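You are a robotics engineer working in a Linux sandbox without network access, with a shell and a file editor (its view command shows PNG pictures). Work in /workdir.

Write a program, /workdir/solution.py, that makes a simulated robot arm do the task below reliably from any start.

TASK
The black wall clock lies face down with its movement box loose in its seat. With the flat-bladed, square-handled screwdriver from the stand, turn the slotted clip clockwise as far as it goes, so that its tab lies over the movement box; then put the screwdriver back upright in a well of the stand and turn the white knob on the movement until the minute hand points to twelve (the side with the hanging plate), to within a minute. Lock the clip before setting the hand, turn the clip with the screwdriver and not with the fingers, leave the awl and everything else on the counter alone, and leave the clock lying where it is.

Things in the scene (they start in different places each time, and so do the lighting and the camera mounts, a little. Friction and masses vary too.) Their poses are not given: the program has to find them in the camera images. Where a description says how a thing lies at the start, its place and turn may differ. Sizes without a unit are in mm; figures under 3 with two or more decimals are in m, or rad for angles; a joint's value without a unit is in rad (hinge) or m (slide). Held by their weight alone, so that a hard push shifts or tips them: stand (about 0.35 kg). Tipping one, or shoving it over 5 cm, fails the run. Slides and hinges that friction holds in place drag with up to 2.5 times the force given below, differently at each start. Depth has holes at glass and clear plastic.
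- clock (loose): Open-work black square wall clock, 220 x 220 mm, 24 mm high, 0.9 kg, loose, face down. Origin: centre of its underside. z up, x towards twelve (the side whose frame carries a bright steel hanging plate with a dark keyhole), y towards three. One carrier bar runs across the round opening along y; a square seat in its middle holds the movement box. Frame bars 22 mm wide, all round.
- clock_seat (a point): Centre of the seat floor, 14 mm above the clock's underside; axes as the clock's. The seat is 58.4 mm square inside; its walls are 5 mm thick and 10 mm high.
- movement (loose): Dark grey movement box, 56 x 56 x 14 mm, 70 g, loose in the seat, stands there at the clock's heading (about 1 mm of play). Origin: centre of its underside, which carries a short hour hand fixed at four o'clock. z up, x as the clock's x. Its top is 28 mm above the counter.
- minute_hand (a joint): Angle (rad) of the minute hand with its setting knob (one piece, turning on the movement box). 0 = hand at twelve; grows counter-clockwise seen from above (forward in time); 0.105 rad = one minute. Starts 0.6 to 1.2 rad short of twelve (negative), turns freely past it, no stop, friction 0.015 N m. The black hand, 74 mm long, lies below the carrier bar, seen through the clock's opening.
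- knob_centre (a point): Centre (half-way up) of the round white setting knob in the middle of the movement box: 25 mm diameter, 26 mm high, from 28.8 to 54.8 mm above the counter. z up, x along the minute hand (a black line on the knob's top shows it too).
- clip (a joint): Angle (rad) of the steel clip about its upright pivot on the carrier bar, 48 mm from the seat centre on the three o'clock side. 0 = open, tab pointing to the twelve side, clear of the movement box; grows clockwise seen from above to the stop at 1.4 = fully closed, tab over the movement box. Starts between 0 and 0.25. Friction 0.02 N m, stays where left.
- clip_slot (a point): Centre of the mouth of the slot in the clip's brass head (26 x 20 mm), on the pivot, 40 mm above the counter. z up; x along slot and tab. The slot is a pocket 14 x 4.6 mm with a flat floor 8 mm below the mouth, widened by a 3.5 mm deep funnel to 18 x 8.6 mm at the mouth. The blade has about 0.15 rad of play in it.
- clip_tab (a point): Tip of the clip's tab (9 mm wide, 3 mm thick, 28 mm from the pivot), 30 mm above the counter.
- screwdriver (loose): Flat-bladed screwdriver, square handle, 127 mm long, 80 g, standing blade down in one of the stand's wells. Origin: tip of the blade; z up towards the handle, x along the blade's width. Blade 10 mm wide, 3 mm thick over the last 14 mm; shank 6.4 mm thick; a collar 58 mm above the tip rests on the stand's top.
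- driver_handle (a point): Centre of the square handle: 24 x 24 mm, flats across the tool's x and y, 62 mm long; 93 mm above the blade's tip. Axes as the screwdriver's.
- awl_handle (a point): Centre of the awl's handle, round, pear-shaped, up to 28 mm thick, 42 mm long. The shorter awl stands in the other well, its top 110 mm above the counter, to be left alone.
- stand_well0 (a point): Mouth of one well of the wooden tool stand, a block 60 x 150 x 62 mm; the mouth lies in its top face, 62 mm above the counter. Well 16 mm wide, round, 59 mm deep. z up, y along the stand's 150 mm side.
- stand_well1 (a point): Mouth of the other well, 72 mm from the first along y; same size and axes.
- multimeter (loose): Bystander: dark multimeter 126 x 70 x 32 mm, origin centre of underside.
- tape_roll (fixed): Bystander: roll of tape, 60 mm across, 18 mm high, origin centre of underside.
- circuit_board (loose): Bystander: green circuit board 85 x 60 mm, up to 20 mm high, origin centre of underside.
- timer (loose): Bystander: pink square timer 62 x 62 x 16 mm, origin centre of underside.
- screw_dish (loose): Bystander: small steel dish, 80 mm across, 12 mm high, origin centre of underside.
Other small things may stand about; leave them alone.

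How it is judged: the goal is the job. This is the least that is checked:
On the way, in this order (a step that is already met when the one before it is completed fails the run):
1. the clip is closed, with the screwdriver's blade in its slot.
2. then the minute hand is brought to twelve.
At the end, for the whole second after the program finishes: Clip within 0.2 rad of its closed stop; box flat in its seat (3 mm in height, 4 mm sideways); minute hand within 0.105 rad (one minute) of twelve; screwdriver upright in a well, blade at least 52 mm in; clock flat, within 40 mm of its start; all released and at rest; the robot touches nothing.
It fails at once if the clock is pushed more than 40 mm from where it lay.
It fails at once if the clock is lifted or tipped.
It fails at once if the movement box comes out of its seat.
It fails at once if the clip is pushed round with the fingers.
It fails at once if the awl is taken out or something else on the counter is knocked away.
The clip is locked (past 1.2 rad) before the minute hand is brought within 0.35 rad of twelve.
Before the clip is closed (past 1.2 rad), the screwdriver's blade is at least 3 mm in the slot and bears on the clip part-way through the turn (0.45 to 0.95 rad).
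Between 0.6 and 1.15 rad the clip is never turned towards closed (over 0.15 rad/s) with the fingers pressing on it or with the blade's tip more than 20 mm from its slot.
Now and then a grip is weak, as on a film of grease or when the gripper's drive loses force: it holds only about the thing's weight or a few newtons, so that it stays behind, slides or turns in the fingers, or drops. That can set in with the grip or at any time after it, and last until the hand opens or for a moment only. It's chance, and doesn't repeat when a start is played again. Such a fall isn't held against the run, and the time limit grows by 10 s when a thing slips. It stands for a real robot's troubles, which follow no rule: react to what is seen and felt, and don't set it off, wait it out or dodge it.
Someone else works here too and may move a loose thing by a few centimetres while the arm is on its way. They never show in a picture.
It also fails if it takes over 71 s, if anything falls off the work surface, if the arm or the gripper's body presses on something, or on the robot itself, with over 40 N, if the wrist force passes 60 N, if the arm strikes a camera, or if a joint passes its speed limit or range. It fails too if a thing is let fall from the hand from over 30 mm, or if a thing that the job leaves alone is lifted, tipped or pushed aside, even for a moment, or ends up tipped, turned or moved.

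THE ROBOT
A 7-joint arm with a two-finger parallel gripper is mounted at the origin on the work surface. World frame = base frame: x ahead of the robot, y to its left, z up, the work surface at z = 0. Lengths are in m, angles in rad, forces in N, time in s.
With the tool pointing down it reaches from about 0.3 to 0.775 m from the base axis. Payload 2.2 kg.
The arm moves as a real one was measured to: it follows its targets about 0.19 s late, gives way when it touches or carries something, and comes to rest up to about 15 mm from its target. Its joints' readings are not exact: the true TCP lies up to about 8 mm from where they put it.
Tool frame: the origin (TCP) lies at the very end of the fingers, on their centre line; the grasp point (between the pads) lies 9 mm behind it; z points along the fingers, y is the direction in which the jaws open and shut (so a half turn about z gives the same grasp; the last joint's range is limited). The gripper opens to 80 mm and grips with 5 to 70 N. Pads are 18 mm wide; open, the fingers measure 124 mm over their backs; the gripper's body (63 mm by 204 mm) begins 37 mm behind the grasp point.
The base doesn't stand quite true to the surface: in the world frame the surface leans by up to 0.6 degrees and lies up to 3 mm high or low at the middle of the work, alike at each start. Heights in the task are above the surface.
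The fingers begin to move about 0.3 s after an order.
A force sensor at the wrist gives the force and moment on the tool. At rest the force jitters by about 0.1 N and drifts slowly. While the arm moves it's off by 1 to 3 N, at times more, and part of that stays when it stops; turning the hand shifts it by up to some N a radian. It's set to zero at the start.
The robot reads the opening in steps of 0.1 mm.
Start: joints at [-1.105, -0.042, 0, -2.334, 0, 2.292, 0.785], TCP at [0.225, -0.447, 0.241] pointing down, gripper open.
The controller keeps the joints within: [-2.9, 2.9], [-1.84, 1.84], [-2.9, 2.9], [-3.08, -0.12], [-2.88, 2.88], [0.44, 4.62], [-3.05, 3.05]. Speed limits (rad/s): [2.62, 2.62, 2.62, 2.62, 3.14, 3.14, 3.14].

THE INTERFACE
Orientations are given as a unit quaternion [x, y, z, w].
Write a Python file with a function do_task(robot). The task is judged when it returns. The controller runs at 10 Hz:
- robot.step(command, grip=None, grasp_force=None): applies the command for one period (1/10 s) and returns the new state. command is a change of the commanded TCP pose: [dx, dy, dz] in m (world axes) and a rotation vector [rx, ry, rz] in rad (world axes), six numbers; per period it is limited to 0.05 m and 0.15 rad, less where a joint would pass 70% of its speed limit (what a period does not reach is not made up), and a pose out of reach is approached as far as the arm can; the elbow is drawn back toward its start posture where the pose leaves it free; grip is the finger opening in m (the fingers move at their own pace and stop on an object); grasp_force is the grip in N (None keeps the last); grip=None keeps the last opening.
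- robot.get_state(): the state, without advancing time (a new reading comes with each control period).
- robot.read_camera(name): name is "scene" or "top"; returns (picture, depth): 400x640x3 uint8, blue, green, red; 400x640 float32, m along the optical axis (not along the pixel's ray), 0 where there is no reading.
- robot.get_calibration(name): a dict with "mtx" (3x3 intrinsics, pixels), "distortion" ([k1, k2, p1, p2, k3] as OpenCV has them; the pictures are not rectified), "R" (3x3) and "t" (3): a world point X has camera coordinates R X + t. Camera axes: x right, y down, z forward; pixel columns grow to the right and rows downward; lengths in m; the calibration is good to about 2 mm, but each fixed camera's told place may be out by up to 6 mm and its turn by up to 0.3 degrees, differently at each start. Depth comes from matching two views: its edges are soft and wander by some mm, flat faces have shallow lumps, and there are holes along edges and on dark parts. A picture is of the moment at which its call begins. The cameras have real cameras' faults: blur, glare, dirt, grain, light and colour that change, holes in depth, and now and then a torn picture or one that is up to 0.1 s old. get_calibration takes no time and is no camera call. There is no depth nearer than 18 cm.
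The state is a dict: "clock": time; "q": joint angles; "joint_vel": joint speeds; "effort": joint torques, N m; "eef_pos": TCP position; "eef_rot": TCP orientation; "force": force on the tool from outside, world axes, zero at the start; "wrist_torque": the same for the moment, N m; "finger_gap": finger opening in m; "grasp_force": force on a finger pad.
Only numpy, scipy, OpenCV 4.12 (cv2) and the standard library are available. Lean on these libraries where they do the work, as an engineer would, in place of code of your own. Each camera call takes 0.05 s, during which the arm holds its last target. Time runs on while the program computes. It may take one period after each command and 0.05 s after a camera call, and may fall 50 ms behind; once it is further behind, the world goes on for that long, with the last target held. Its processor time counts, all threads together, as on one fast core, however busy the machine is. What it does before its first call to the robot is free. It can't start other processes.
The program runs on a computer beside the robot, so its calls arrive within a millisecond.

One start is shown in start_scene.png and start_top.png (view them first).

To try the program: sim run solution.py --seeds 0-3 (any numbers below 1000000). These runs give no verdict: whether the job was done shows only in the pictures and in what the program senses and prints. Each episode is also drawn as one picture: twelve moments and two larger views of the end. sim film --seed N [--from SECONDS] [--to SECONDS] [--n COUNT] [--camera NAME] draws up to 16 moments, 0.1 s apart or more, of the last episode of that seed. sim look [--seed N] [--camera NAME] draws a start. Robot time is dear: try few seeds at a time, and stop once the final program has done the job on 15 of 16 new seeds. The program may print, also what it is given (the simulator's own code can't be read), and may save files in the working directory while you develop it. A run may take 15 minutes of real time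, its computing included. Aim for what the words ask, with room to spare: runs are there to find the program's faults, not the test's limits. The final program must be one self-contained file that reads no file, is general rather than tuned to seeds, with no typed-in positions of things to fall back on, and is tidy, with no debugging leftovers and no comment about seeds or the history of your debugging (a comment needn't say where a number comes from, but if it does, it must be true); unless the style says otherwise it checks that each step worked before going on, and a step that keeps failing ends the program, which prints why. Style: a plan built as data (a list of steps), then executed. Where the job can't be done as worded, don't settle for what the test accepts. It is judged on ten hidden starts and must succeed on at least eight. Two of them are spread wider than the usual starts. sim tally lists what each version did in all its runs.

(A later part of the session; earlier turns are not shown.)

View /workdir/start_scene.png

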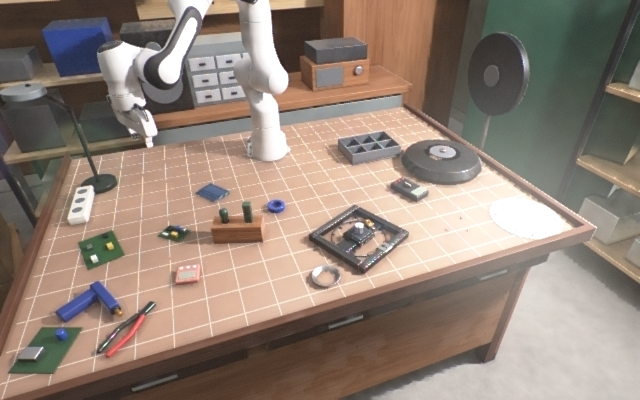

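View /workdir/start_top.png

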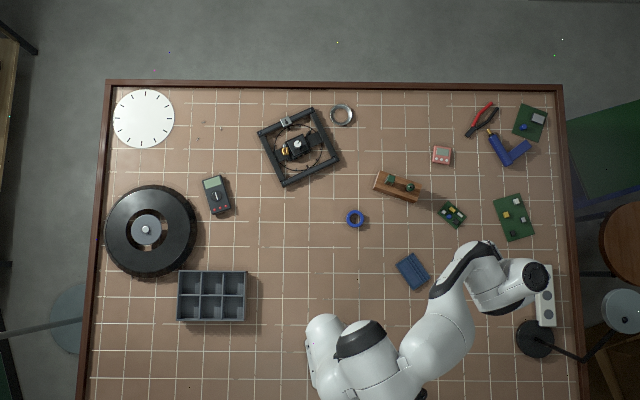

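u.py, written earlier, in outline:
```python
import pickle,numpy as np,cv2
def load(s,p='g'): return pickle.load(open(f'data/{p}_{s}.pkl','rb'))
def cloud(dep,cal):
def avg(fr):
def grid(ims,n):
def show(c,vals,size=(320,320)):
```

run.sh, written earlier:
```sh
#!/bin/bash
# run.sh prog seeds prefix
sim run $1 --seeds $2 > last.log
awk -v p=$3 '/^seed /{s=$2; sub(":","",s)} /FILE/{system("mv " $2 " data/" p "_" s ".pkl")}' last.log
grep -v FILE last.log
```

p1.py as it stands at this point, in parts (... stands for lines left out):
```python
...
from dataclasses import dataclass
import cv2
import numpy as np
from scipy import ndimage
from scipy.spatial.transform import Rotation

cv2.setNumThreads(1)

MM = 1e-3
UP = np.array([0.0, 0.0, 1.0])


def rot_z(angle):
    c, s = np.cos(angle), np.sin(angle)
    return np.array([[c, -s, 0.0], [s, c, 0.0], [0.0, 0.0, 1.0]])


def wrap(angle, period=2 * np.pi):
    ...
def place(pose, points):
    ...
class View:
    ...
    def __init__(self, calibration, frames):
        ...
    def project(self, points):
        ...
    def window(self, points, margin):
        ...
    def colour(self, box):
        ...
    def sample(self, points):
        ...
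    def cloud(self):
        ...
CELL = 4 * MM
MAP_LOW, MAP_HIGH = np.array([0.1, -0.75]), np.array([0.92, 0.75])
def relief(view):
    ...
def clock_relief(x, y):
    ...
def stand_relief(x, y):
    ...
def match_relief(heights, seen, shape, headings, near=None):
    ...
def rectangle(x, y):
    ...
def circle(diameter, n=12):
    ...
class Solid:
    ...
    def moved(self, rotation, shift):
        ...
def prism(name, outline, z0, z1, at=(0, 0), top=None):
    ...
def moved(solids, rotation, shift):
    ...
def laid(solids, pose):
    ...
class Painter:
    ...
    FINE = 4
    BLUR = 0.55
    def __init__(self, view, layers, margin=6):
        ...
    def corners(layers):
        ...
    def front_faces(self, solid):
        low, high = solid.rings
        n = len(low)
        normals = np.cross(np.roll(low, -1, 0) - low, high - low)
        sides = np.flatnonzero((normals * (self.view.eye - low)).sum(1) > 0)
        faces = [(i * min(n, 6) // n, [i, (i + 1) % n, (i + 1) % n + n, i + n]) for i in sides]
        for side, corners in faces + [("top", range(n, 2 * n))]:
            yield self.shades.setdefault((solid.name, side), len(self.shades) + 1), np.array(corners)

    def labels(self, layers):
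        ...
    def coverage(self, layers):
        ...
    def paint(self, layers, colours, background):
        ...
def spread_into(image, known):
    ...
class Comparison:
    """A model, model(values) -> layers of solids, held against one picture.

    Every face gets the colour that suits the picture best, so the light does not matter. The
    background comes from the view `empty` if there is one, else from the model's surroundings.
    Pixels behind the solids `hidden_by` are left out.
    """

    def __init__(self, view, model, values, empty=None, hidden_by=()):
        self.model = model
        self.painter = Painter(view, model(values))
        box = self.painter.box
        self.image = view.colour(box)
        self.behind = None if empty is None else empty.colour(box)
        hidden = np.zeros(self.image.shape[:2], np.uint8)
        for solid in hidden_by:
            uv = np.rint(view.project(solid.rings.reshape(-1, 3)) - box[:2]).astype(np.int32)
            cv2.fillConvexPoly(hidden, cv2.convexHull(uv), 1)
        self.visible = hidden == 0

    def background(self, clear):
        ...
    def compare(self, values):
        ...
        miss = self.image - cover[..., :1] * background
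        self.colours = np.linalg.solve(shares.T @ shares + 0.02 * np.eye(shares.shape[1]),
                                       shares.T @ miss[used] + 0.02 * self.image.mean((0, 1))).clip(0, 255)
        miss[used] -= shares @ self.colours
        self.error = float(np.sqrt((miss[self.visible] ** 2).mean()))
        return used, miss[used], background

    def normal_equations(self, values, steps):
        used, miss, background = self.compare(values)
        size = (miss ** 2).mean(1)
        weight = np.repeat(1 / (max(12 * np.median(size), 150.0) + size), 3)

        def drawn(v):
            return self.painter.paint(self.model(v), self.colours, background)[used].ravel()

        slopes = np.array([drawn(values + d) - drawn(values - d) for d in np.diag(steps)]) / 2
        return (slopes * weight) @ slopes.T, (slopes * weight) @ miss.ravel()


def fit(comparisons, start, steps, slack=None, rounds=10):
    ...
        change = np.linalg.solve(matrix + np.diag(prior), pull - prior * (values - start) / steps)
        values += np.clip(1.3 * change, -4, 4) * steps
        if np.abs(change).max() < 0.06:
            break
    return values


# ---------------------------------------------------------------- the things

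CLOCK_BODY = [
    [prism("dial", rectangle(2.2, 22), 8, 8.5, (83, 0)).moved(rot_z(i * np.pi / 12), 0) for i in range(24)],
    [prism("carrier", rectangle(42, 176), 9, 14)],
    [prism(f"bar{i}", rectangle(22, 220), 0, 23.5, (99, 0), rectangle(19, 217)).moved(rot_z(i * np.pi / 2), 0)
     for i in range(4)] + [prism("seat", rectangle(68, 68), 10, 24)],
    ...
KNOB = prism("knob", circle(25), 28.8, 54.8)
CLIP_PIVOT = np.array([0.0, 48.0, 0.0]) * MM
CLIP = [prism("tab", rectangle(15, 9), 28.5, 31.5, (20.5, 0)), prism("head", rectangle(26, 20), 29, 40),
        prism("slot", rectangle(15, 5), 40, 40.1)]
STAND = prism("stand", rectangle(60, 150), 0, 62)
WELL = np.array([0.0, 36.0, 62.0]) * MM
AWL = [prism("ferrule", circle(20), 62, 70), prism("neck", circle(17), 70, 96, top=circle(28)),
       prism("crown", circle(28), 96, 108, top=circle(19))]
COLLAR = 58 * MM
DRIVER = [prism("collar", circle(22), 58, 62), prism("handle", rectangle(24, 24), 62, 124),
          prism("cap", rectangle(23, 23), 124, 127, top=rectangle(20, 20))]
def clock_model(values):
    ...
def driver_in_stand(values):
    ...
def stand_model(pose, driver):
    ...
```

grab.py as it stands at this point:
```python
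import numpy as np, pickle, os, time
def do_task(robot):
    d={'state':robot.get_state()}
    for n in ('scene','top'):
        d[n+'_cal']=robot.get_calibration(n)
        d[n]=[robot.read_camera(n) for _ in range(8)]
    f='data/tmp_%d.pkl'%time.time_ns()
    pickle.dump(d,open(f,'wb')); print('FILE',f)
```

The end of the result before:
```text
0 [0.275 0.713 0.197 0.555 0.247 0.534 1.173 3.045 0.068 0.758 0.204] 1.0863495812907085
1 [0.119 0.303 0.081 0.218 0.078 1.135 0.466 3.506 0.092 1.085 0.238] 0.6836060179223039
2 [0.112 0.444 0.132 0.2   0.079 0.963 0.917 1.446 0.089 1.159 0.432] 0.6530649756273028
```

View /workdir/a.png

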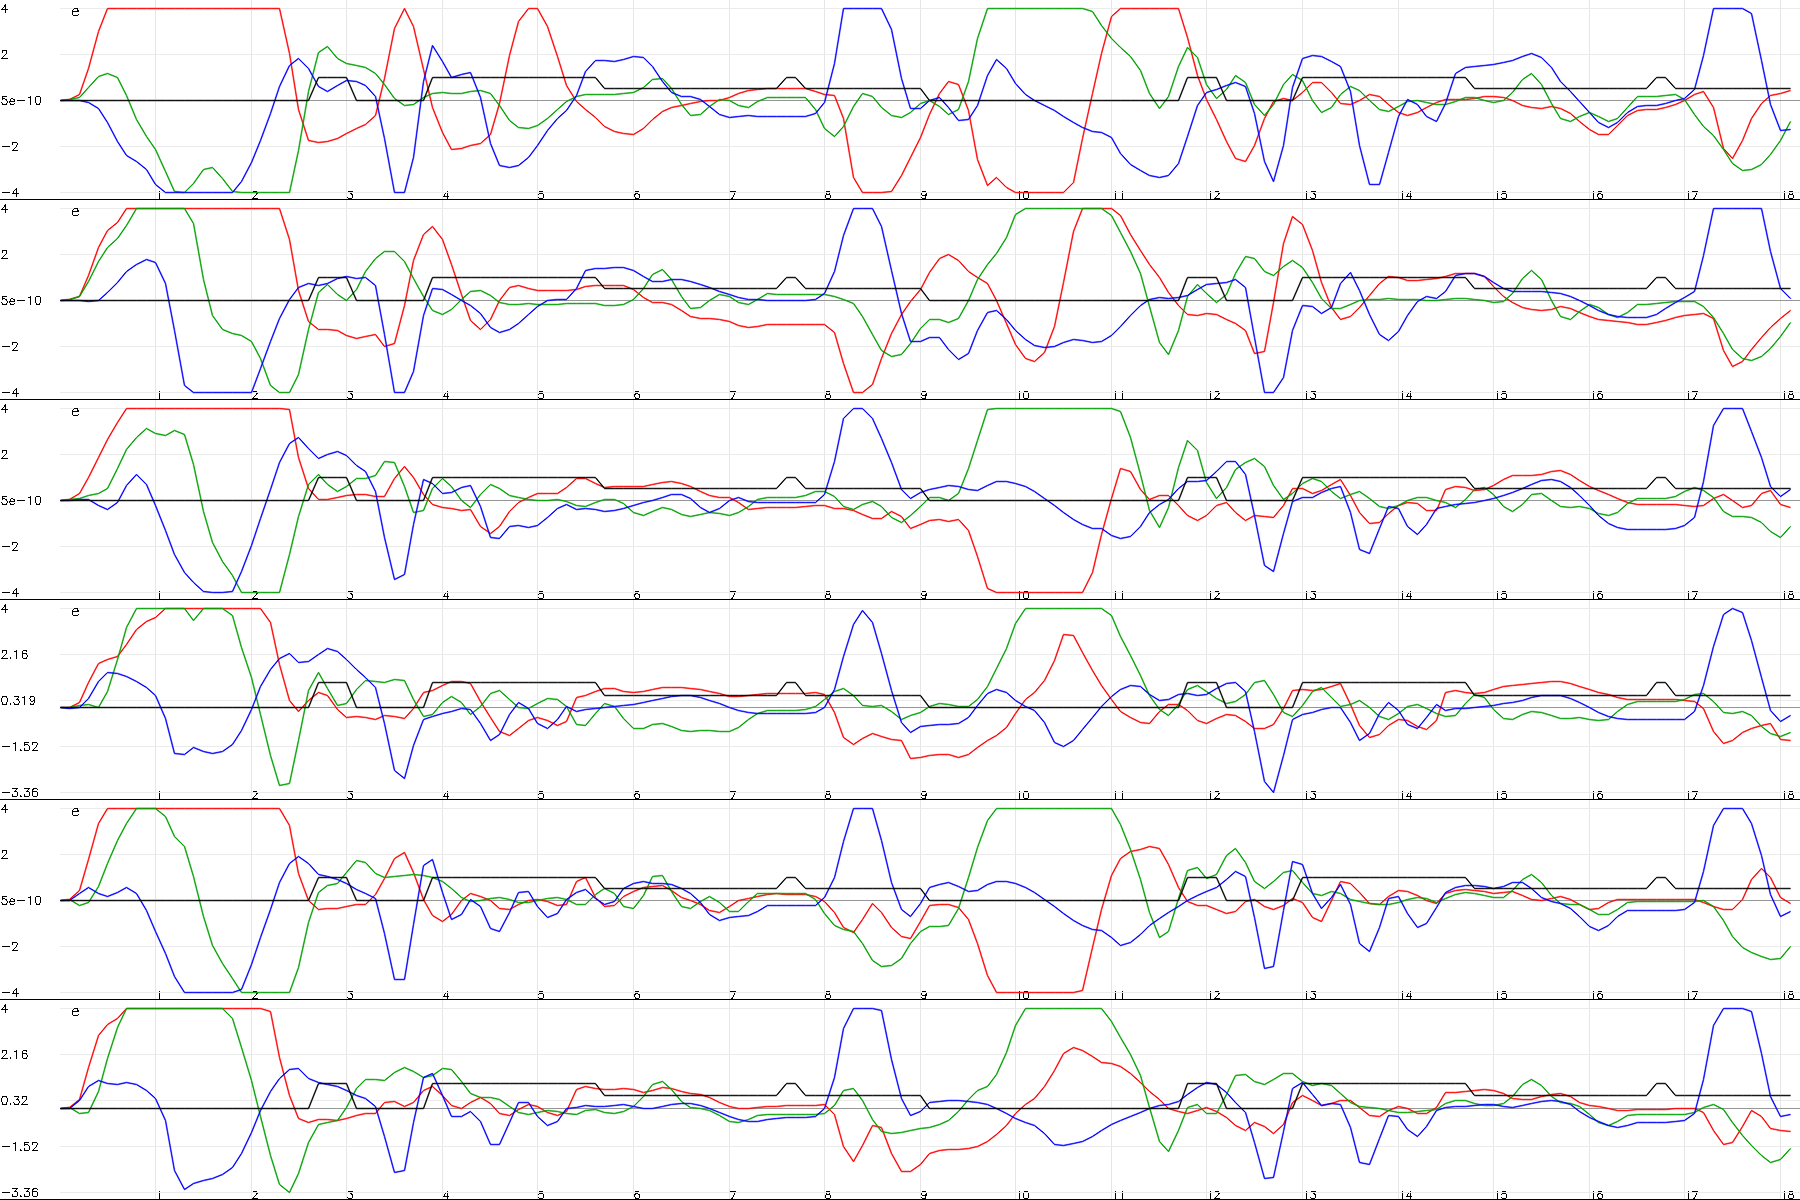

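```bash
cd /workdir; cat >> p1.py <<'E'


# The hand's frame: origin at the TCP, z up the fingers, y along the jaws' travel.
PALM = 46 * MM
HAND_BODY = prism("body", rectangle(46, 208), 44, 135, top=rectangle(80, 214))
FD = [7., 18., 18., 14., 8., 25., 3.]


def fingers(gap, FD=FD):
    t, h, w, b, i1, o1, z0 = FD
    inner = gap / MM / 2
    pad = prism("pad", rectangle(w, t), 0, h, (0, inner + t / 2))
    back = prism("finger", rectangle(w, b - t) + [0, (b + t) / 2], z0, 46, (0, inner), rectangle(21, o1 - i1) + [0, (i1 + o1) / 2])
    return [pad, back] + [Solid(s.name + "2", s.rings * [-1, -1, 1]) for s in (pad, back)]
E
cat > v5.py <<'E'
from u import *
from p1 import *
np.set_printoptions(suppress=True,linewidth=200,precision=2)
FL=np.diag([1,-1,-1.]);ims=[];cs=[];k=0
v0=np.r_[FD,np.zeros(8)]
for s in(3,4):
    L,P,C=load(s,'e'); E=View(C['scene'],P[0][1]['scene'])
    for st,fr in P[1:3]:
        V=View(C['scene'],fr['scene']);R=Rotation.from_quat(st['eef_rot']).as_matrix()@FL
        m=lambda v,R=R,st=st,k=k:[moved(fingers(st['finger_gap'],v[:7]),R,st['eef_pos']+np.r_[v[7+2*k:9+2*k]*MM,0])]
        cs.append(Comparison(V,m,v0,E,[HAND_BODY.moved(R,st['eef_pos'])]));k+=1
v=fit(cs,v0,[1]*15,[.1]*7+[10]*8,20);print(v)
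v=fit(cs,v,[1]*15,[4]*7+[10]*8,30);print(v)
for c in cs: ims+=show(c,v,(480,360))
cv2.imwrite('a.png',grid(ims,4))
E
python3 v5.py
```

View /workdir/a.png

```text
[  7.27  17.93  17.9   13.91   8.02  24.99   2.94   2.52   4.73   3.29  -1.38 -11.71   5.16 -16.08   7.03]
[  7.88  15.2   13.92  12.36  14.92  24.85  -1.98   3.2    4.81  -0.01   1.14 -11.19   5.36 -14.64   7.47]
```

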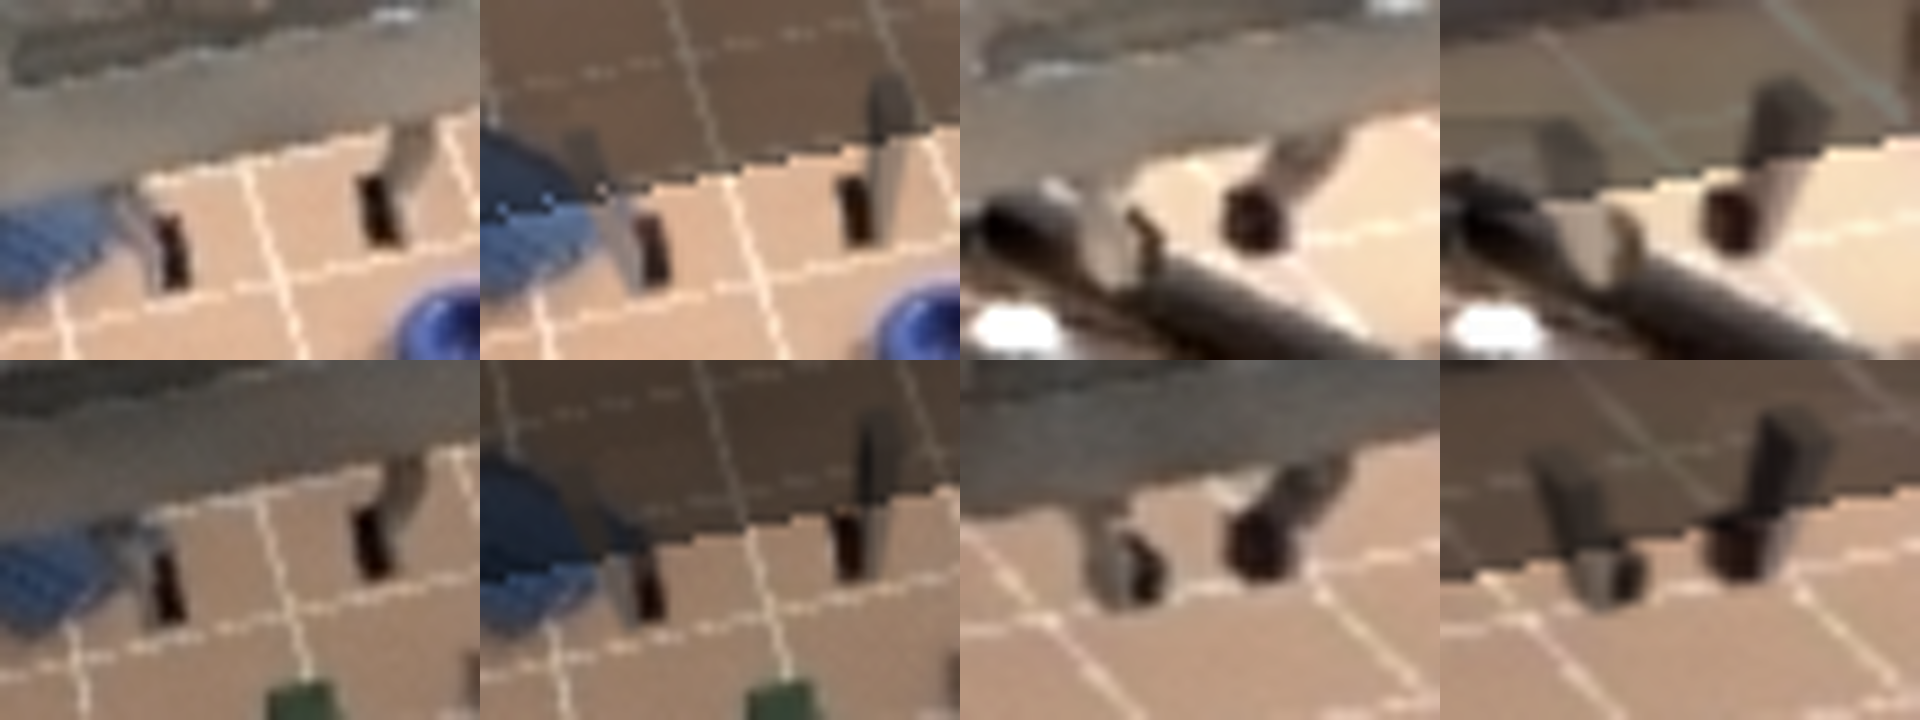

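```bash
cd /workdir; python3 - <<'E'
s=open('p1.py').read()
s=s[:s.index('# ---------------------------------------------------------------- the things')]
s=s.replace('''        for side, corners in faces + [("top", range(n, 2 * n))]:
''','''        if (high - low).mean(0) @ (self.view.eye - high[0]) > 0:
            faces.append(("top", range(n, 2 * n)))
        else:
            faces.append(("bottom", range(n)))
        for side, corners in faces:
''').replace("empty=None, hidden_by=()):","empty=None, hidden_by=(), margin=6):").replace("Painter(view, model(values))","Painter(view, model(values), margin)")
s=s.replace('''    def normal_equations(''','''    def misfit(self, values):
        self.compare(values)
        return self.error

    def normal_equations(''')
open('p1.py','w').write(s)
E
cat > p2.py <<'E'
# ---------------------------------------------------------------- the clock

CLOCK_BODY = [
    [prism("dial", rectangle(2.2, 22), 8, 8.5, (83, 0)).moved(rot_z(i * np.pi / 12), 0) for i in range(24)],
    [prism("carrier", rectangle(42, 176), 9, 14)],
    [prism(f"bar{i}", rectangle(22, 220), 0, 23.5, (99, 0), rectangle(19, 217)).moved(rot_z(i * np.pi / 2), 0)
     for i in range(4)] + [prism("seat", rectangle(68, 68), 10, 24)],
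    [prism("plate", rectangle(30, 35), 24, 25.5, (98, 0)), prism("box", rectangle(56, 56), 24, 28)],
    [prism("keyhole", rectangle(18, 7), 25.5, 25.6, (96, 0))]]
KNOB = prism("knob", circle(25), 28.8, 54.8)
KNOB_LINE = prism("line", rectangle(11, 1.5), 54.8, 54.9, (6.5, 0))
MINUTE_HAND = [prism("carrier", rectangle(50, 3), 6, 6.5, (35, 0)),
               prism("carrier", np.array([[74, 0], [60, 4.2], [50, 0], [60, -4.2]]), 6, 6.5)]
CLIP = [prism("tab", rectangle(15, 9), 28.5, 31.5, (20.5, 0)), prism("head", rectangle(26, 20), 29, 40),
        prism("slot", rectangle(15, 5), 40, 40.1)]
SLOT_MOUTH = np.array([0.0, 48.0, 40.0]) * MM
SLOT_DEPTH = 8 * MM
BLADE_PLAY = 0.15
# Angles of the clip's tab, clockwise from twelve: at the stop it points at the knob.
TAB_CLOSED = np.pi / 2
TAB_OPEN = TAB_CLOSED - 1.4 + 0.125


def clock_model(pose, tab, minute=None):
    clip = moved(CLIP, rot_z(-tab), [0, SLOT_MOUTH[1], 0])
    layers = CLOCK_BODY + [[solid] for solid in clip] + [[KNOB]]
    if minute is not None:
        layers = [moved(MINUTE_HAND, rot_z(minute), 0)] + layers + [[KNOB_LINE.moved(rot_z(minute), 0)]]
    return [laid(layer, pose) for layer in layers]


def fit_clock(view, pose, tab, hidden_by=()):
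    picture = Comparison(view, lambda v: clock_model(v, tab), pose, hidden_by=hidden_by)
    return fit([picture], pose, [MM, MM, 0.01])


def find_clock(view):
    """The clock's pose in a view from above."""
    pose, unexplained = match_relief(*relief(view), clock_relief, np.radians(np.arange(0, 90, 6)))
    if unexplained > 0.95:
        raise Trouble("the clock is not to be seen")
    pose = fit_clock(view, pose, TAB_OPEN)
    turns = [pose + [0, 0, k * np.pi / 2] for k in range(4)]
    pose = min(turns, key=lambda p: Comparison(view, lambda v: clock_model(v, TAB_OPEN), p).misfit(p))
    return fit_clock(view, pose, TAB_OPEN)


def read_tab(view, pose):
    """Angle of the clip's tab, from the brightness of its head and tab against the dark clock."""
    def model(v):
        return clock_model(pose, v[0])

    angles = np.arange(TAB_CLOSED - 1.4, TAB_CLOSED + 0.01, 0.2)
    start = min(angles[:, None], key=Comparison(view, model, [TAB_OPEN], margin=1).misfit)
    return fit([Comparison(view, model, start, margin=1)], start, [0.06])[0]


def read_minute(view, pose, tab):
    """Angle of the minute hand: where drawing it in improves the clock's picture most."""
    picture = Comparison(view, lambda v: clock_model(pose, tab, v[0]), [0.0], margin=1)
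    start = min(np.arange(-1.3, 0.5, 0.06)[:, None], key=picture.misfit)
    return fit([picture], start, [0.02])[0]


# ---------------------------------------------------------------- the stand, the screwdriver and the hand

STAND = prism("stand", rectangle(60, 150), 0, 62)
WELL = np.array([0.0, 36.0, 62.0]) * MM
AWL = [prism("ferrule", circle(20), 62, 70), prism("neck", circle(17), 70, 96, top=circle(28)),
       prism("crown", circle(28), 96, 108, top=circle(19))]
COLLAR, DRIVER_LENGTH, HANDLE_WIDTH = 58 * MM, 127 * MM, 24 * MM
SHAFT = [prism("blade", rectangle(10, 3), 0, 14), prism("shank", circle(6.4, 6), 14, 58)]
HANDLE = [prism("collar", circle(22), 58, 62), prism("handle", rectangle(24, 24), 62, 124),
          prism("cap", rectangle(23, 23), 124, 127, top=rectangle(20, 20))]

# The hand's frame: origin at the TCP, z up the fingers, y along the jaws' travel.
PALM = 46 * MM
HAND_BODY = prism("body", rectangle(46, 212), 42, 135, top=rectangle(80, 218))


def stand_model(pose, driver=None):
    """The stand, turned so that the screwdriver's well is on its +y side; driver = (x, y, turn) in that well."""
    solids = [STAND] + moved(AWL, np.eye(3), [0, -WELL[1], 0])
    if driver is not None:
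        solids += moved(HANDLE, rot_z(driver[2]), WELL + [driver[0], driver[1], -COLLAR])
    return [laid([solid], pose) for solid in solids]


def find_stand(view):
    """The stand's rough pose in a view from above; the taller handle is the screwdriver's."""
    heights, seen = relief(view)
    pose, unexplained = match_relief(heights, seen, stand_relief, np.radians(np.arange(-90, 90, 10)))
    if unexplained > 0.9:
        raise Trouble("the tool stand is not to be seen")
    peaks = ndimage.maximum_filter(cv2.blur(heights, (3, 3)), 7)
    return max((pose, pose + [0, 0, np.pi]),
               key=lambda p: peaks[tuple(np.rint((place(p, WELL)[:2] - MAP_LOW) / CELL).astype(int))])


def fit_stand(view, pose, driver, hidden_by=()):
    picture = Comparison(view, lambda v: stand_model(v, driver), pose, hidden_by=hidden_by)
    start = min((pose + [d * MM, 0, 0] for d in range(-12, 13, 4)), key=picture.misfit)
    return fit([picture], start, [MM, MM, 0.02])


def fingers(gap):
    inner = gap / MM / 2
    finger = [prism("pad", rectangle(15.5, 7.5), 0.5, 17, (0, inner + 3.75)),
              prism("finger", rectangle(15, 5), 0, 46, (0, inner + 10), rectangle(21, 10) + [0, 10])]
    return finger + [Solid(s.name + "2", s.rings * [-1, -1, 1]) for s in finger]


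def spot_pads(view, empty, hand):
    """Level shift from where the hand is believed to be to where the picture shows its black pads."""
    def model(v):
        return [moved(fingers(hand.gap), hand.rotation, hand.position + [v[0], v[1], 0])]

    pads = np.array([s.rings.mean((0, 1)) for s in model([0, 0])[0] if s.name.startswith("pad")])
    shifts = np.dstack([*np.mgrid[-30:31, -24:25], np.zeros((61, 49))]) * MM
    score = 1.0
    for pad in pads:
        now, before = (np.log(v.sample(pad + shifts).mean(2) + 10) for v in (view, empty))
        dark = np.median(now) - now
        score = score * cv2.GaussianBlur(np.maximum(np.minimum(dark, before - now + 0.2), 0.01), (0, 0), 2)
    start = shifts[np.unravel_index(score.argmax(), score.shape)]
    body = HAND_BODY.moved(hand.rotation, hand.position + start)
    return np.array([*fit([Comparison(view, model, start, empty, [body])], start[:2], [MM, MM]), 0.0])


# ---------------------------------------------------------------- the arm

PERIOD = 0.1
# Franka's modified Denavit-Hartenberg table: a, d, and alpha in quarter turns.
LINKS = [(0, 0.333, 0), (0, 0, -1), (0, 0.316, 1), (0.0825, 0, 1), (-0.0825, 0.384, -1), (0, 0, 1), (0.088, 0.107, 1)]
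# Fitted to a logged free motion of this arm; friction is made up for in the three pitch joints only.
FLANGE_STIFFNESS = np.repeat([383.0, 16.5], 3)
JOINT_STIFFNESS = np.array([26.5, 23.3, 43.5, 21.9, 36.7, 22.9, 9.5])
JOINT_FRICTION = np.array([0, 0.95, 0, 0.62, 0, 0.72, 0])


def jacobian(q, point=None):
    """Jacobian of a point that moves with the hand (by default the flange)."""
    rotation, origin, axes, origins = np.eye(3), np.zeros(3), [], []
    for (a, d, sine), angle in zip(LINKS, q):
        cosine = 1 - abs(sine)
        rotation = rotation @ np.array([[1, 0, 0], [0, cosine, -sine], [0, sine, cosine]])
        origin = origin + rotation @ [a, 0, d]
        rotation = rotation @ rot_z(angle)
        axes.append(rotation[:, 2])
        origins.append(origin)
    return np.hstack([np.cross(axes, (origin if point is None else point) - np.array(origins)), axes]).T


def rotation_vector(matrix):
    return Rotation.from_matrix(matrix).as_rotvec()


@dataclass
class Hand:
    position: np.ndarray
    rotation: np.ndarray
    gap: float


class Arm:
    """Steers a tool frame, fixed in the hand, to a goal (position, yaw) and keeps its z axis upright."""

    def __init__(self, robot):
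        self.robot = robot
        self.state = robot.get_state()
        self.command = self.hand()
        self.integral, self.error = np.zeros(6), np.zeros(6)
        self.jaws = {}
        self.watch = None
        self.tares = []
        self.goals = [np.array([0, 0, 0, self.state["q"][0]])]
        self.use_tool(np.zeros(3), np.eye(3))
        self.recent = [self.wrench()]
        self.tare()

    def hand(self, offset=0.0):
        rotation = Rotation.from_quat(self.state["eef_rot"]).as_matrix() * [1, -1, -1]
        return Hand(self.state["eef_pos"] + offset, rotation, self.state["finger_gap"])

    def use_tool(self, point, mount):
        """Steer this frame of the hand from now on, starting from where it is."""
        self.point, self.mount = point, mount
        self.halt()

    def halt(self):
        self.goals = [np.array([*self.position, self.yaw])] * 4

    @property
    def goal(self):
        return self.goals[-1]

    @property
    def position(self):
        hand = self.hand()
        return hand.position + hand.rotation @ self.point

    @property
    def yaw(self):
        x, y, _ = self.hand().rotation[:, 1]
        return self.goal[3] + wrap(np.arctan2(-x, y) - self.goal[3])

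    def wrench(self):
        return np.array([*self.state["force"], self.state["wrist_torque"][2]])

    def tare(self):
        """Zero the wrist sensor, and learn from all zeros so far how its offset turns with the hand."""
        self.tares.append((rot_z(self.yaw)[:2, :2], np.mean(self.recent, axis=0)))
        turns = np.vstack([turn - self.tares[0][0] for turn, _ in self.tares] + [0.1 * np.eye(2)])
        forces = np.concatenate([zero[:2] for _, zero in self.tares] + [np.zeros(2)])
        self.turning_offset = np.linalg.lstsq(turns, forces, rcond=None)[0]

    def load(self):
        """Force (3) and moment about the vertical on the tool since the last tare."""
        turn, zero = self.tares[-1]
        return self.wrench() - zero - [*((rot_z(self.yaw)[:2, :2] - turn) @ self.turning_offset), 0, 0]

    def step(self, goal):
        """One period: PID on the goal that is due by now, plus the push that overcomes joint friction."""
        due = (self.goals[-2] + self.goals[-3]) / 2
        position = self.position
        error = np.r_[due[:3] - position, rotation_vector(rot_z(due[3]) @ (self.hand().rotation @ self.mount).T)]
        calm = 1 / (1 + (np.linalg.norm((self.goal - self.goals[0])[:3]) / (18 * MM)) ** 2)
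        self.integral[:3] += calm * (0.11 * error[:3] + 0.13 * MM * np.tanh(error[:3] / (0.2 * MM)))
        self.integral[3:] += calm * 0.08 * error[3:].clip(-0.02, 0.02)
        lead = self.integral.copy()
        lead[:3] += calm * (0.44 * error + 1.1 * (error - self.error))[:3]
        self.error = error

        at_tool, at_flange = jacobian(self.state["q"], position), jacobian(self.state["q"])
        advance = goal - self.goal
        wanted = np.linalg.pinv(at_tool) @ ([*advance[:3], 0, 0, advance[3]] + error * np.repeat([0.9, 0.4], 3))
        stiffness = at_flange.T * FLANGE_STIFFNESS @ at_flange + np.diag(JOINT_STIFFNESS)
        lead += at_tool @ np.linalg.solve(stiffness, JOINT_FRICTION * np.tanh(wanted / 0.0015))

        rotation = Rotation.from_rotvec(lead[3:]).as_matrix() @ rot_z(goal[3]) @ self.mount.T
        shift = limited(goal[:3] + lead[:3] - rotation @ self.point - self.command.position, 0.049)
        turn = limited(rotation_vector(rotation @ self.command.rotation.T), 0.149)
        self.command.position = self.command.position + shift
        self.command.rotation = Rotation.from_rotvec(turn).as_matrix() @ self.command.rotation
        self.state = self.robot.step(np.r_[shift, turn], **self.jaws)
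        self.jaws = {}
        self.goals = self.goals[1:] + [np.array(goal, float)]
        self.recent = self.recent[-2:] + [self.wrench()]
        if self.watch:
            self.watch()

    def wait(self, seconds):
        for _ in range(round(seconds / PERIOD)):
            self.step(self.goal)

    def settle(self, tolerance):
        """Wait, for about a second at most, until the tool rests this close to its goal."""
        self.wait(0.2)
        for _ in range(9):
            before = self.position
            self.step(self.goal)
            near = np.linalg.norm((self.goal[:3] - self.position) * [1, 1, 0.4]) < tolerance
            if near and np.linalg.norm(self.position - before) < tolerance / 2 and abs(self.goal[3] - self.yaw) < 0.03:
                return

    def move(self, position, yaw=None, via=(), speed=0.36, tolerance=None):
        """Travel to a position, rounding the corners at the points `via`; settle if a tolerance is given."""
        start = self.goal
        turn = 0.0 if yaw is None else yaw - start[3]
        corners = np.array([start[:3], *via, position])
        along = np.r_[0, np.cumsum(np.linalg.norm(np.diff(corners, axis=0), axis=1))]
        count = int(max(along[-1] / speed, abs(turn) / 1.3) / PERIOD) + 1
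        blend = int(np.clip(2 + along[-1] / 0.04 + abs(turn), 2, 5))
        share = np.clip(np.arange(2 - blend, count + blend) / count, 0, 1)
        path = np.column_stack([np.interp(share * along[-1], along, c) for c in corners.T] + [start[3] + share * turn])
        for goal in np.lib.stride_tricks.sliding_window_view(path, blend, axis=0).mean(2):
            self.step(goal)
        if tolerance:
            self.settle(tolerance)

    def give_way(self):
        """A small level change of the goal that eases a sideways force."""
        force = self.load()[:2]
        return np.array([*limited(0.25 * MM * (force - limited(force, 0.8)), 0.6 * MM), 0, 0])

    def lower(self, lowest, speed, force=3.0):
        """Go down until something bears this force (True) or the height `lowest` is reached (False)."""
        while self.position[2] > lowest and self.goal[2] > lowest - 0.03:
            self.step(self.goal - [0, 0, speed * PERIOD, 0] + self.give_way())
            if self.load()[2] > force:
                break
        self.goals = [np.array([*self.goal[:2], self.position[2], self.goal[3]])] * 4
        return self.load()[2] > force

    def twist(self, yaw, speed, moment=np.inf):
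        """Turn on the spot, giving way sideways; True if a stop resisted with this moment before the end."""
        sense = np.sign(yaw - self.goal[3])
        while abs(yaw - self.goal[3]) > 1e-6:
            self.step(self.goal + [0, 0, 0, sense * min(speed * PERIOD, abs(yaw - self.goal[3]))] + self.give_way())
            if -sense * self.load()[3] > moment:
                self.halt()
                return True
        return False

    def set_jaws(self, opening, force=None):
        """Order the fingers to an opening; the order goes out with the next step."""
        self.jaws = {"grip": opening, "grasp_force": force}

    def work_jaws(self, opening, force=None):
        """Order the fingers to an opening and wait until they stand still; returns their gap."""
        self.set_jaws(opening, force)
        gaps = []
        while len(gaps) < 5 or (len(gaps) < 20 and abs(gaps[-1] - gaps[-2]) > 0.3 * MM):
            self.step(self.goal + self.give_way())
            gaps.append(self.state["finger_gap"])
        return gaps[-1]


E
cat > p3.py <<'E'
# ---------------------------------------------------------------- the job

def log(*a): pass  #DBG


def driver_in_hand(hold):
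    """Tip and rotation of the screwdriver in the hand; hold = (shift across the pads, slide out, pitch)."""
    rotation = Rotation.from_rotvec([0, hold[2], 0]).as_matrix()
    pads = 9 * MM
    return np.array([hold[0], 0, pads]) - (DRIVER_LENGTH - PALM + pads + hold[1]) * rotation[:, 2], rotation


class Job:
    def __init__(self, robot):
        self.robot = robot
        self.arm = Arm(robot)

    def look(self, camera, frames=4):
        return View(self.robot.get_calibration(camera), [self.robot.read_camera(camera) for _ in range(frames)])

    def look_at_hand(self):
        view = self.look("scene")
        self.arm.state = self.robot.get_state()
        return view

    def survey(self):
        top, self.empty = self.look("top", 5), self.look("scene", 5)
        self.clock_above = find_clock(top)
        self.tab = read_tab(top, self.clock_above)
        self.clock = fit_clock(self.empty, self.clock_above, self.tab)
        self.parallax = (self.clock - self.clock_above) * [1, 1, 0]
        above = fit_stand(top, find_stand(top), np.zeros(3))
        stand = fit_stand(self.empty, above + self.parallax, np.zeros(3))
        start = np.r_[above[:2], stand[:2], above[2], 0, 0, 0]
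        values = fit([Comparison(top, lambda v: stand_model(v[[0, 1, 4]], v[5:]), start),
                      Comparison(self.empty, lambda v: stand_model(v[2:5], v[5:]), start)],
                     start, [MM] * 4 + [0.02, MM, MM, 0.08], [0.01] * 4 + [0.2, MM / 2, MM / 2, 0.5], rounds=6)
        self.stand, self.driver = values[2:5], values[5:]
        self.offset = 0.6 * self.parallax
        log('survey', self.clock, self.tab, self.parallax / MM, values)

    def take_driver(self):
        arm = self.arm
        top = place(self.stand, WELL + [*self.driver[:2], DRIVER_LENGTH - COLLAR])
        yaw = wrap(self.stand[2] + self.driver[2], np.pi)
        arm.set_jaws(0.05)
        arm.move(top + 0.022 * UP - self.offset, yaw, tolerance=2 * MM)
        view = self.look_at_hand()
        self.offset = self.offset + spot_pads(view, self.empty, arm.hand(self.offset))
        ray = arm.position + self.offset - view.eye
        log('pads', self.offset / MM, fit_stand(view, self.stand, self.driver) - self.stand)
        arm.move(top + 0.012 * UP - self.offset, tolerance=2 * MM)
        arm.tare()
        arm.lower(top[2] - PALM + 0.02, 0.07)
        hit = arm.lower(top[2] - PALM - 0.014, 0.02, 2.5)
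        self.offset = self.offset + ray / ray[2] * (top[2] - PALM - arm.position[2])
        log('palm', hit, self.offset / MM)
        arm.move(top + (2 * MM - PALM) * UP - self.offset, tolerance=MM)
        gap = arm.work_jaws(0.0, 40)
        self.hold = np.array([0, arm.position[2] + self.offset[2] - top[2] + PALM, 0])
        log('gap', gap, self.hold, arm.load(), (arm.position + self.offset - top) / MM)
        arm.use_tool(*driver_in_hand(self.hold))
        self.home = arm.goal
        self.stand_offset = self.offset
        arm.move(arm.goal[:3] + 0.075 * UP, speed=0.12, tolerance=2 * MM)
        self.sight_driver([])

    def sight_driver(self, sightings):
        sightings.append((self.look_at_hand(), self.arm.hand()))
        start = np.r_[self.offset[:2], self.hold]

        def picture(view, hand):
            def model(v):
                tip, mount = driver_in_hand(v[2:])
                *lower, handle, _ = moved(SHAFT + HANDLE, mount, tip)
                layers = [[solid] for solid in lower] + [[handle] + fingers(hand.gap)]
                return [moved(layer, hand.rotation, hand.position + [*v[:2], self.offset[2]]) for layer in layers]

            return Comparison(view, model, start, self.empty, [HAND_BODY.moved(hand.rotation, hand.position + self.offset)])

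        values = fit([picture(*s) for s in sightings], start, [MM, MM, MM, MM, 0.015], [6 * MM, 6 * MM, MM, MM / 2, 0.01])
        self.offset, self.hold = np.r_[values[:2], self.offset[2]], values[2:]
        self.arm.use_tool(*driver_in_hand(self.hold))
        log('sight', self.offset / MM, self.hold / MM)

    def lock_clip(self):
        arm = self.arm
        mouth = place(self.clock, SLOT_MOUTH)
        across = wrap(self.clock_above[2] - self.tab - np.pi / 2 - 0.2, np.pi) + 0.2
        high = [[*p[:2], 0.135] for p in (arm.goal, mouth)]
        arm.move(mouth + 0.022 * UP - self.offset, across, high, tolerance=1.5 * MM)
        sightings = []
        self.sight_driver(sightings)
        arm.move(mouth + 0.012 * UP - self.offset, tolerance=2 * MM)
        arm.tare()
        hit = arm.lower(mouth[2] - self.offset[2] - 0.012, 0.02, 2.5)
        ray = mouth + 0.06 * UP - self.empty.eye
        self.offset = self.offset + ray / ray[2] * (mouth[2] - arm.position[2] - self.offset[2])
        log('head', hit, self.offset / MM)
        arm.move(arm.goal[:3] + 0.006 * UP)
        arm.move(mouth + 0.008 * UP - self.offset, across + np.pi / 2, tolerance=1.5 * MM)
        self.sight_driver(sightings)
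        arm.move(mouth + 0.005 * UP - self.offset, tolerance=0.8 * MM)
        arm.tare()
        hit = arm.lower(mouth[2] - self.offset[2] - 0.012, 0.015, 4)
        log('slot', hit, (arm.position + self.offset - mouth) @ rot_z(arm.yaw) / MM, arm.load())
        if mouth[2] - arm.position[2] - self.offset[2] < 6 * MM:
            raise Trouble('missed')
        arm.halt()
        arm.move(arm.goal[:3] + MM * UP)
        closed = across + np.pi / 2 + self.tab - TAB_CLOSED
        hit = arm.twist(closed - 0.02, 0.8, 0.25) or arm.twist(closed - BLADE_PLAY - 0.25, 0.16, 0.15)
        log('stop', hit, arm.yaw - closed, arm.load(), (arm.position + self.offset - mouth) / MM)
        arm.twist(arm.yaw + 0.12, 0.6)
        arm.wait(0.2)
        self.clock_offset = self.offset
        arm.move(arm.goal[:3] + 0.02 * UP, speed=0.08)

    def stow(self):
        arm = self.arm
        self.offset = self.stand_offset
        high = [[*p[:2], 0.135] for p in (arm.goal, self.home)]
        arm.move(self.home[:3] + 0.075 * UP, self.home[3], high, tolerance=1.5 * MM)
        self.sight_driver([])
        top = self.look("top", 5)
        self.clock_now = fit_clock(top, self.clock_above, TAB_CLOSED)
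        self.tab = read_tab(top, self.clock_now)
        self.minute = read_minute(top, self.clock_now, self.tab)
        log('clock', self.clock_now - self.clock_above, self.tab, self.minute)
        arm.move(self.home[:3] + 0.066 * UP, tolerance=MM)
        arm.tare()
        hit = arm.lower(self.home[2] + 0.05, 0.025) or arm.lower(self.home[2] + 0.014, 0.07) or arm.lower(self.home[2] - 0.006, 0.02)
        log('well', hit, (arm.position - self.home[:3]) / MM)
        if arm.position[2] > self.home[2] + 0.005:
            raise Trouble('well')
        arm.work_jaws(0.046)
        arm.use_tool(np.zeros(3), np.eye(3))

    def set_hand(self):
        arm = self.arm
        knob = place(self.clock + self.clock_now - self.clock_above, [0, 0, 0.037]) - self.clock_offset
        yaw = wrap(self.clock_now[2] + np.pi / 2 - 0.5, np.pi) + 0.5 + self.minute / 2
        arm.move([*arm.goal[:2], 0.15], speed=0.2)
        arm.move(knob + 0.035 * UP, yaw, [[*p[:2], 0.17] for p in (arm.goal, knob)], tolerance=2 * MM)
        self.look_at_hand()
        arm.tare()
        arm.lower(knob[2] + 0.008, 0.06)
        arm.move(knob, tolerance=MM)
        gap = arm.work_jaws(0.0, 20)
        log('knob', gap, arm.load(), (arm.position - knob) / MM)
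        arm.halt()
        arm.twist(arm.yaw - self.minute + 0.02, 0.8)
        arm.settle(2 * MM)
        log('turned', arm.goal[3] - arm.yaw, arm.load(), (arm.position - knob) / MM)
        arm.work_jaws(0.046)
        arm.move([*self.home[:2], 0.2], None, [[*knob[:2], 0.2]])
        arm.wait(0.2)
        top = self.look("top", 5)
        now = fit_clock(top, self.clock_now, TAB_CLOSED)
        log('end', now - self.clock_above, read_tab(top, now), read_minute(top, now, self.tab))


def do_task(robot):
    job = Job(robot)
    job.survey(); job.take_driver(); job.lock_clip(); job.stow(); job.set_hand()
E
python3 - <<'E'
s=open('/workdir/p1.py').read()
s=s.replace('''def rot_z(''','''class Trouble(Exception):
    """A step did not work."""


def limited(vector, length):
    return vector * min(1.0, length / (np.linalg.norm(vector) + 1e-12))


def rot_z(''',1)
open('/workdir/p1.py','w').write(s)
E
cat > tail.py <<'E'

import pickle, time, traceback
np.set_printoptions(suppress=True,linewidth=200,precision=3)
REC=dict(steps=[],frames=[],fits=[],calls=[]); _R=[None]; _do=do_task; _fit=fit; _A=[None]
def log(*a): print('%5.1f'%_R[0].get_state()['clock'],*[round(float(x),3) if isinstance(x,(float,np.floating)) else x for x in a])
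def fit(cs,*a,**k):
    v=_fit(cs,*a,**k)
    for c in cs: REC['fits'].append((_R[0].get_state()['clock'],c.image.astype('u1'),(c.painter.paint(c.model(v),c.colours,c.image*0+128 if c.behind is None else c.behind)*(0.5+0.5*c.visible[...,None])).clip(0,255).astype('u1')))
    return v
_st=Arm.step
def _step(s,g): _A[0]=s; return _st(s,g)
Arm.step=_step
class Proxy:
    def __init__(s,r): s.r=r; s.get_calibration=r.get_calibration
    def get_state(s):
        o=s.r.get_state(); REC['calls'].append(('g',o)); return o
    def step(s,*a,**k):
        o=s.r.step(*a,**k); A=_A[0]; REC['steps'].append((o,A.goal,A.error,A.load(),A.position)); REC['calls'].append(('s',o)); return o
    def read_camera(s,n):
        st=s.r.get_state(); o=s.r.read_camera(n); REC['frames'].append((n,st,o)); REC['calls'].append(('c',o)); return o
def do_task(robot):
    _R[0]=robot; REC['cal']={n:robot.get_calibration(n) for n in('scene','top')}
    try: _do(Proxy(robot))
    except Exception: print(traceback.format_exc()[-900:])
    finally:
        f='data/tmp_%d.pkl'%time.time_ns(); pickle.dump(REC,open(f,'wb')); print('FILE',f)
E
cat > mk.sh <<'E'
cat p1.py p2.py p3.py > lib.py; cat lib.py tail.py > dev.py
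E
cat > w.py <<'E'
from u import *
import sys
d=load(int(sys.argv[1]),'r'); t0,t1=(float(x) for x in sys.argv[2:4]) if len(sys.argv)>3 else (0,999)
ims=[]
for t,a,b in d['fits']:
    if t0<=t<=t1:
        for x in(a,b):
            k=240/max(x.shape[:2]); y=cv2.resize(x,None,fx=k,fy=k,interpolation=2)[:240,:240]; o=np.zeros((240,240,3),'u1'); o[:y.shape[0],:y.shape[1]]=y; cv2.putText(o,'%.1f'%t,(2,12),0,.45,(0,0,255)); ims.append(o)
if ims: cv2.imwrite('a.png',grid(ims,8))
S=[s for s in d['steps'] if t0<=s[0]['clock']<=t1]; t=[s[0]['clock'] for s in S]
cv2.imwrite('b.png',plot(t,[('err',np.clip([s[2][:3]*1e3 for s in S],-5,5)),('z',[s[4][2]*1e3 for s in S]),('F',[s[3][:3] for s in S]),('Tz',[s[3][3] for s in S]),('gap,grasp',[(s[0]['finger_gap']*1e3,s[0]['grasp_force']) for s in S])],W=1500,H=150))
E
sh mk.sh; ./run.sh dev.py 3 r; python3 w.py 3
```

View /workdir/a.png

View /workdir/b.png

```text
seed 3: ran (21.71 s, 1.01 s of it while the program computed)
  peaks (forces smoothed over 0.04 s; joint_speed as a share of its limit): {'wrist_N': 6.47, 'joint_speed': 0.42}
  printed:
      1.2 survey [0.489 0.203 5.141] 0.346 [3.054 2.283 0.   ] [ 0.56  -0.322  0.566 -0.316  3.153  0.    -0.001 -0.027]
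      3.5 pads [4.166 4.68  0.   ] [ 0.     0.    -0.001]
      6.8 palm True [8.111 4.918 2.825]
      8.2 gap 0.029 [0.    0.002 0.   ] [-0.056 -0.595 -0.048  0.002] [ -0.181   0.567 -43.83 ]
      9.7 sight [9.742 6.574 2.825] [-1.238  1.561  6.853]
     13.4 sight [4.338 2.27  2.825] [-1.427  1.585 13.423]
     15.6 head True [2.704 3.154 1.614]
     17.9 sight [-0.738  1.54   1.614] [ 2.317  0.095 12.445]
     20.3 slot True [ 0.956 -1.38  -5.67 ] [-0.932 -0.232  5.124 -0.026]
    Traceback (most recent call last):
      File "/workdir/dev.py", line 827, in do_task
        try: _do(Proxy(robot))
             ~~~^^^^^^^^^^^^^^
      File "/workdir/dev.py", line 804, in do_task
        job.survey(); job.take_driver(); job.lock_clip(); job.stow(); job.set_hand()
                                         ~~~~~~~~~~~~~^^
      File "/workdir/dev.py", line 747, in lock_clip
        raise Trouble('missed')
    program.Trouble: missed
    
seed 3 drawn, picture: /workdir/pics/film_17_3.png
1 run
```

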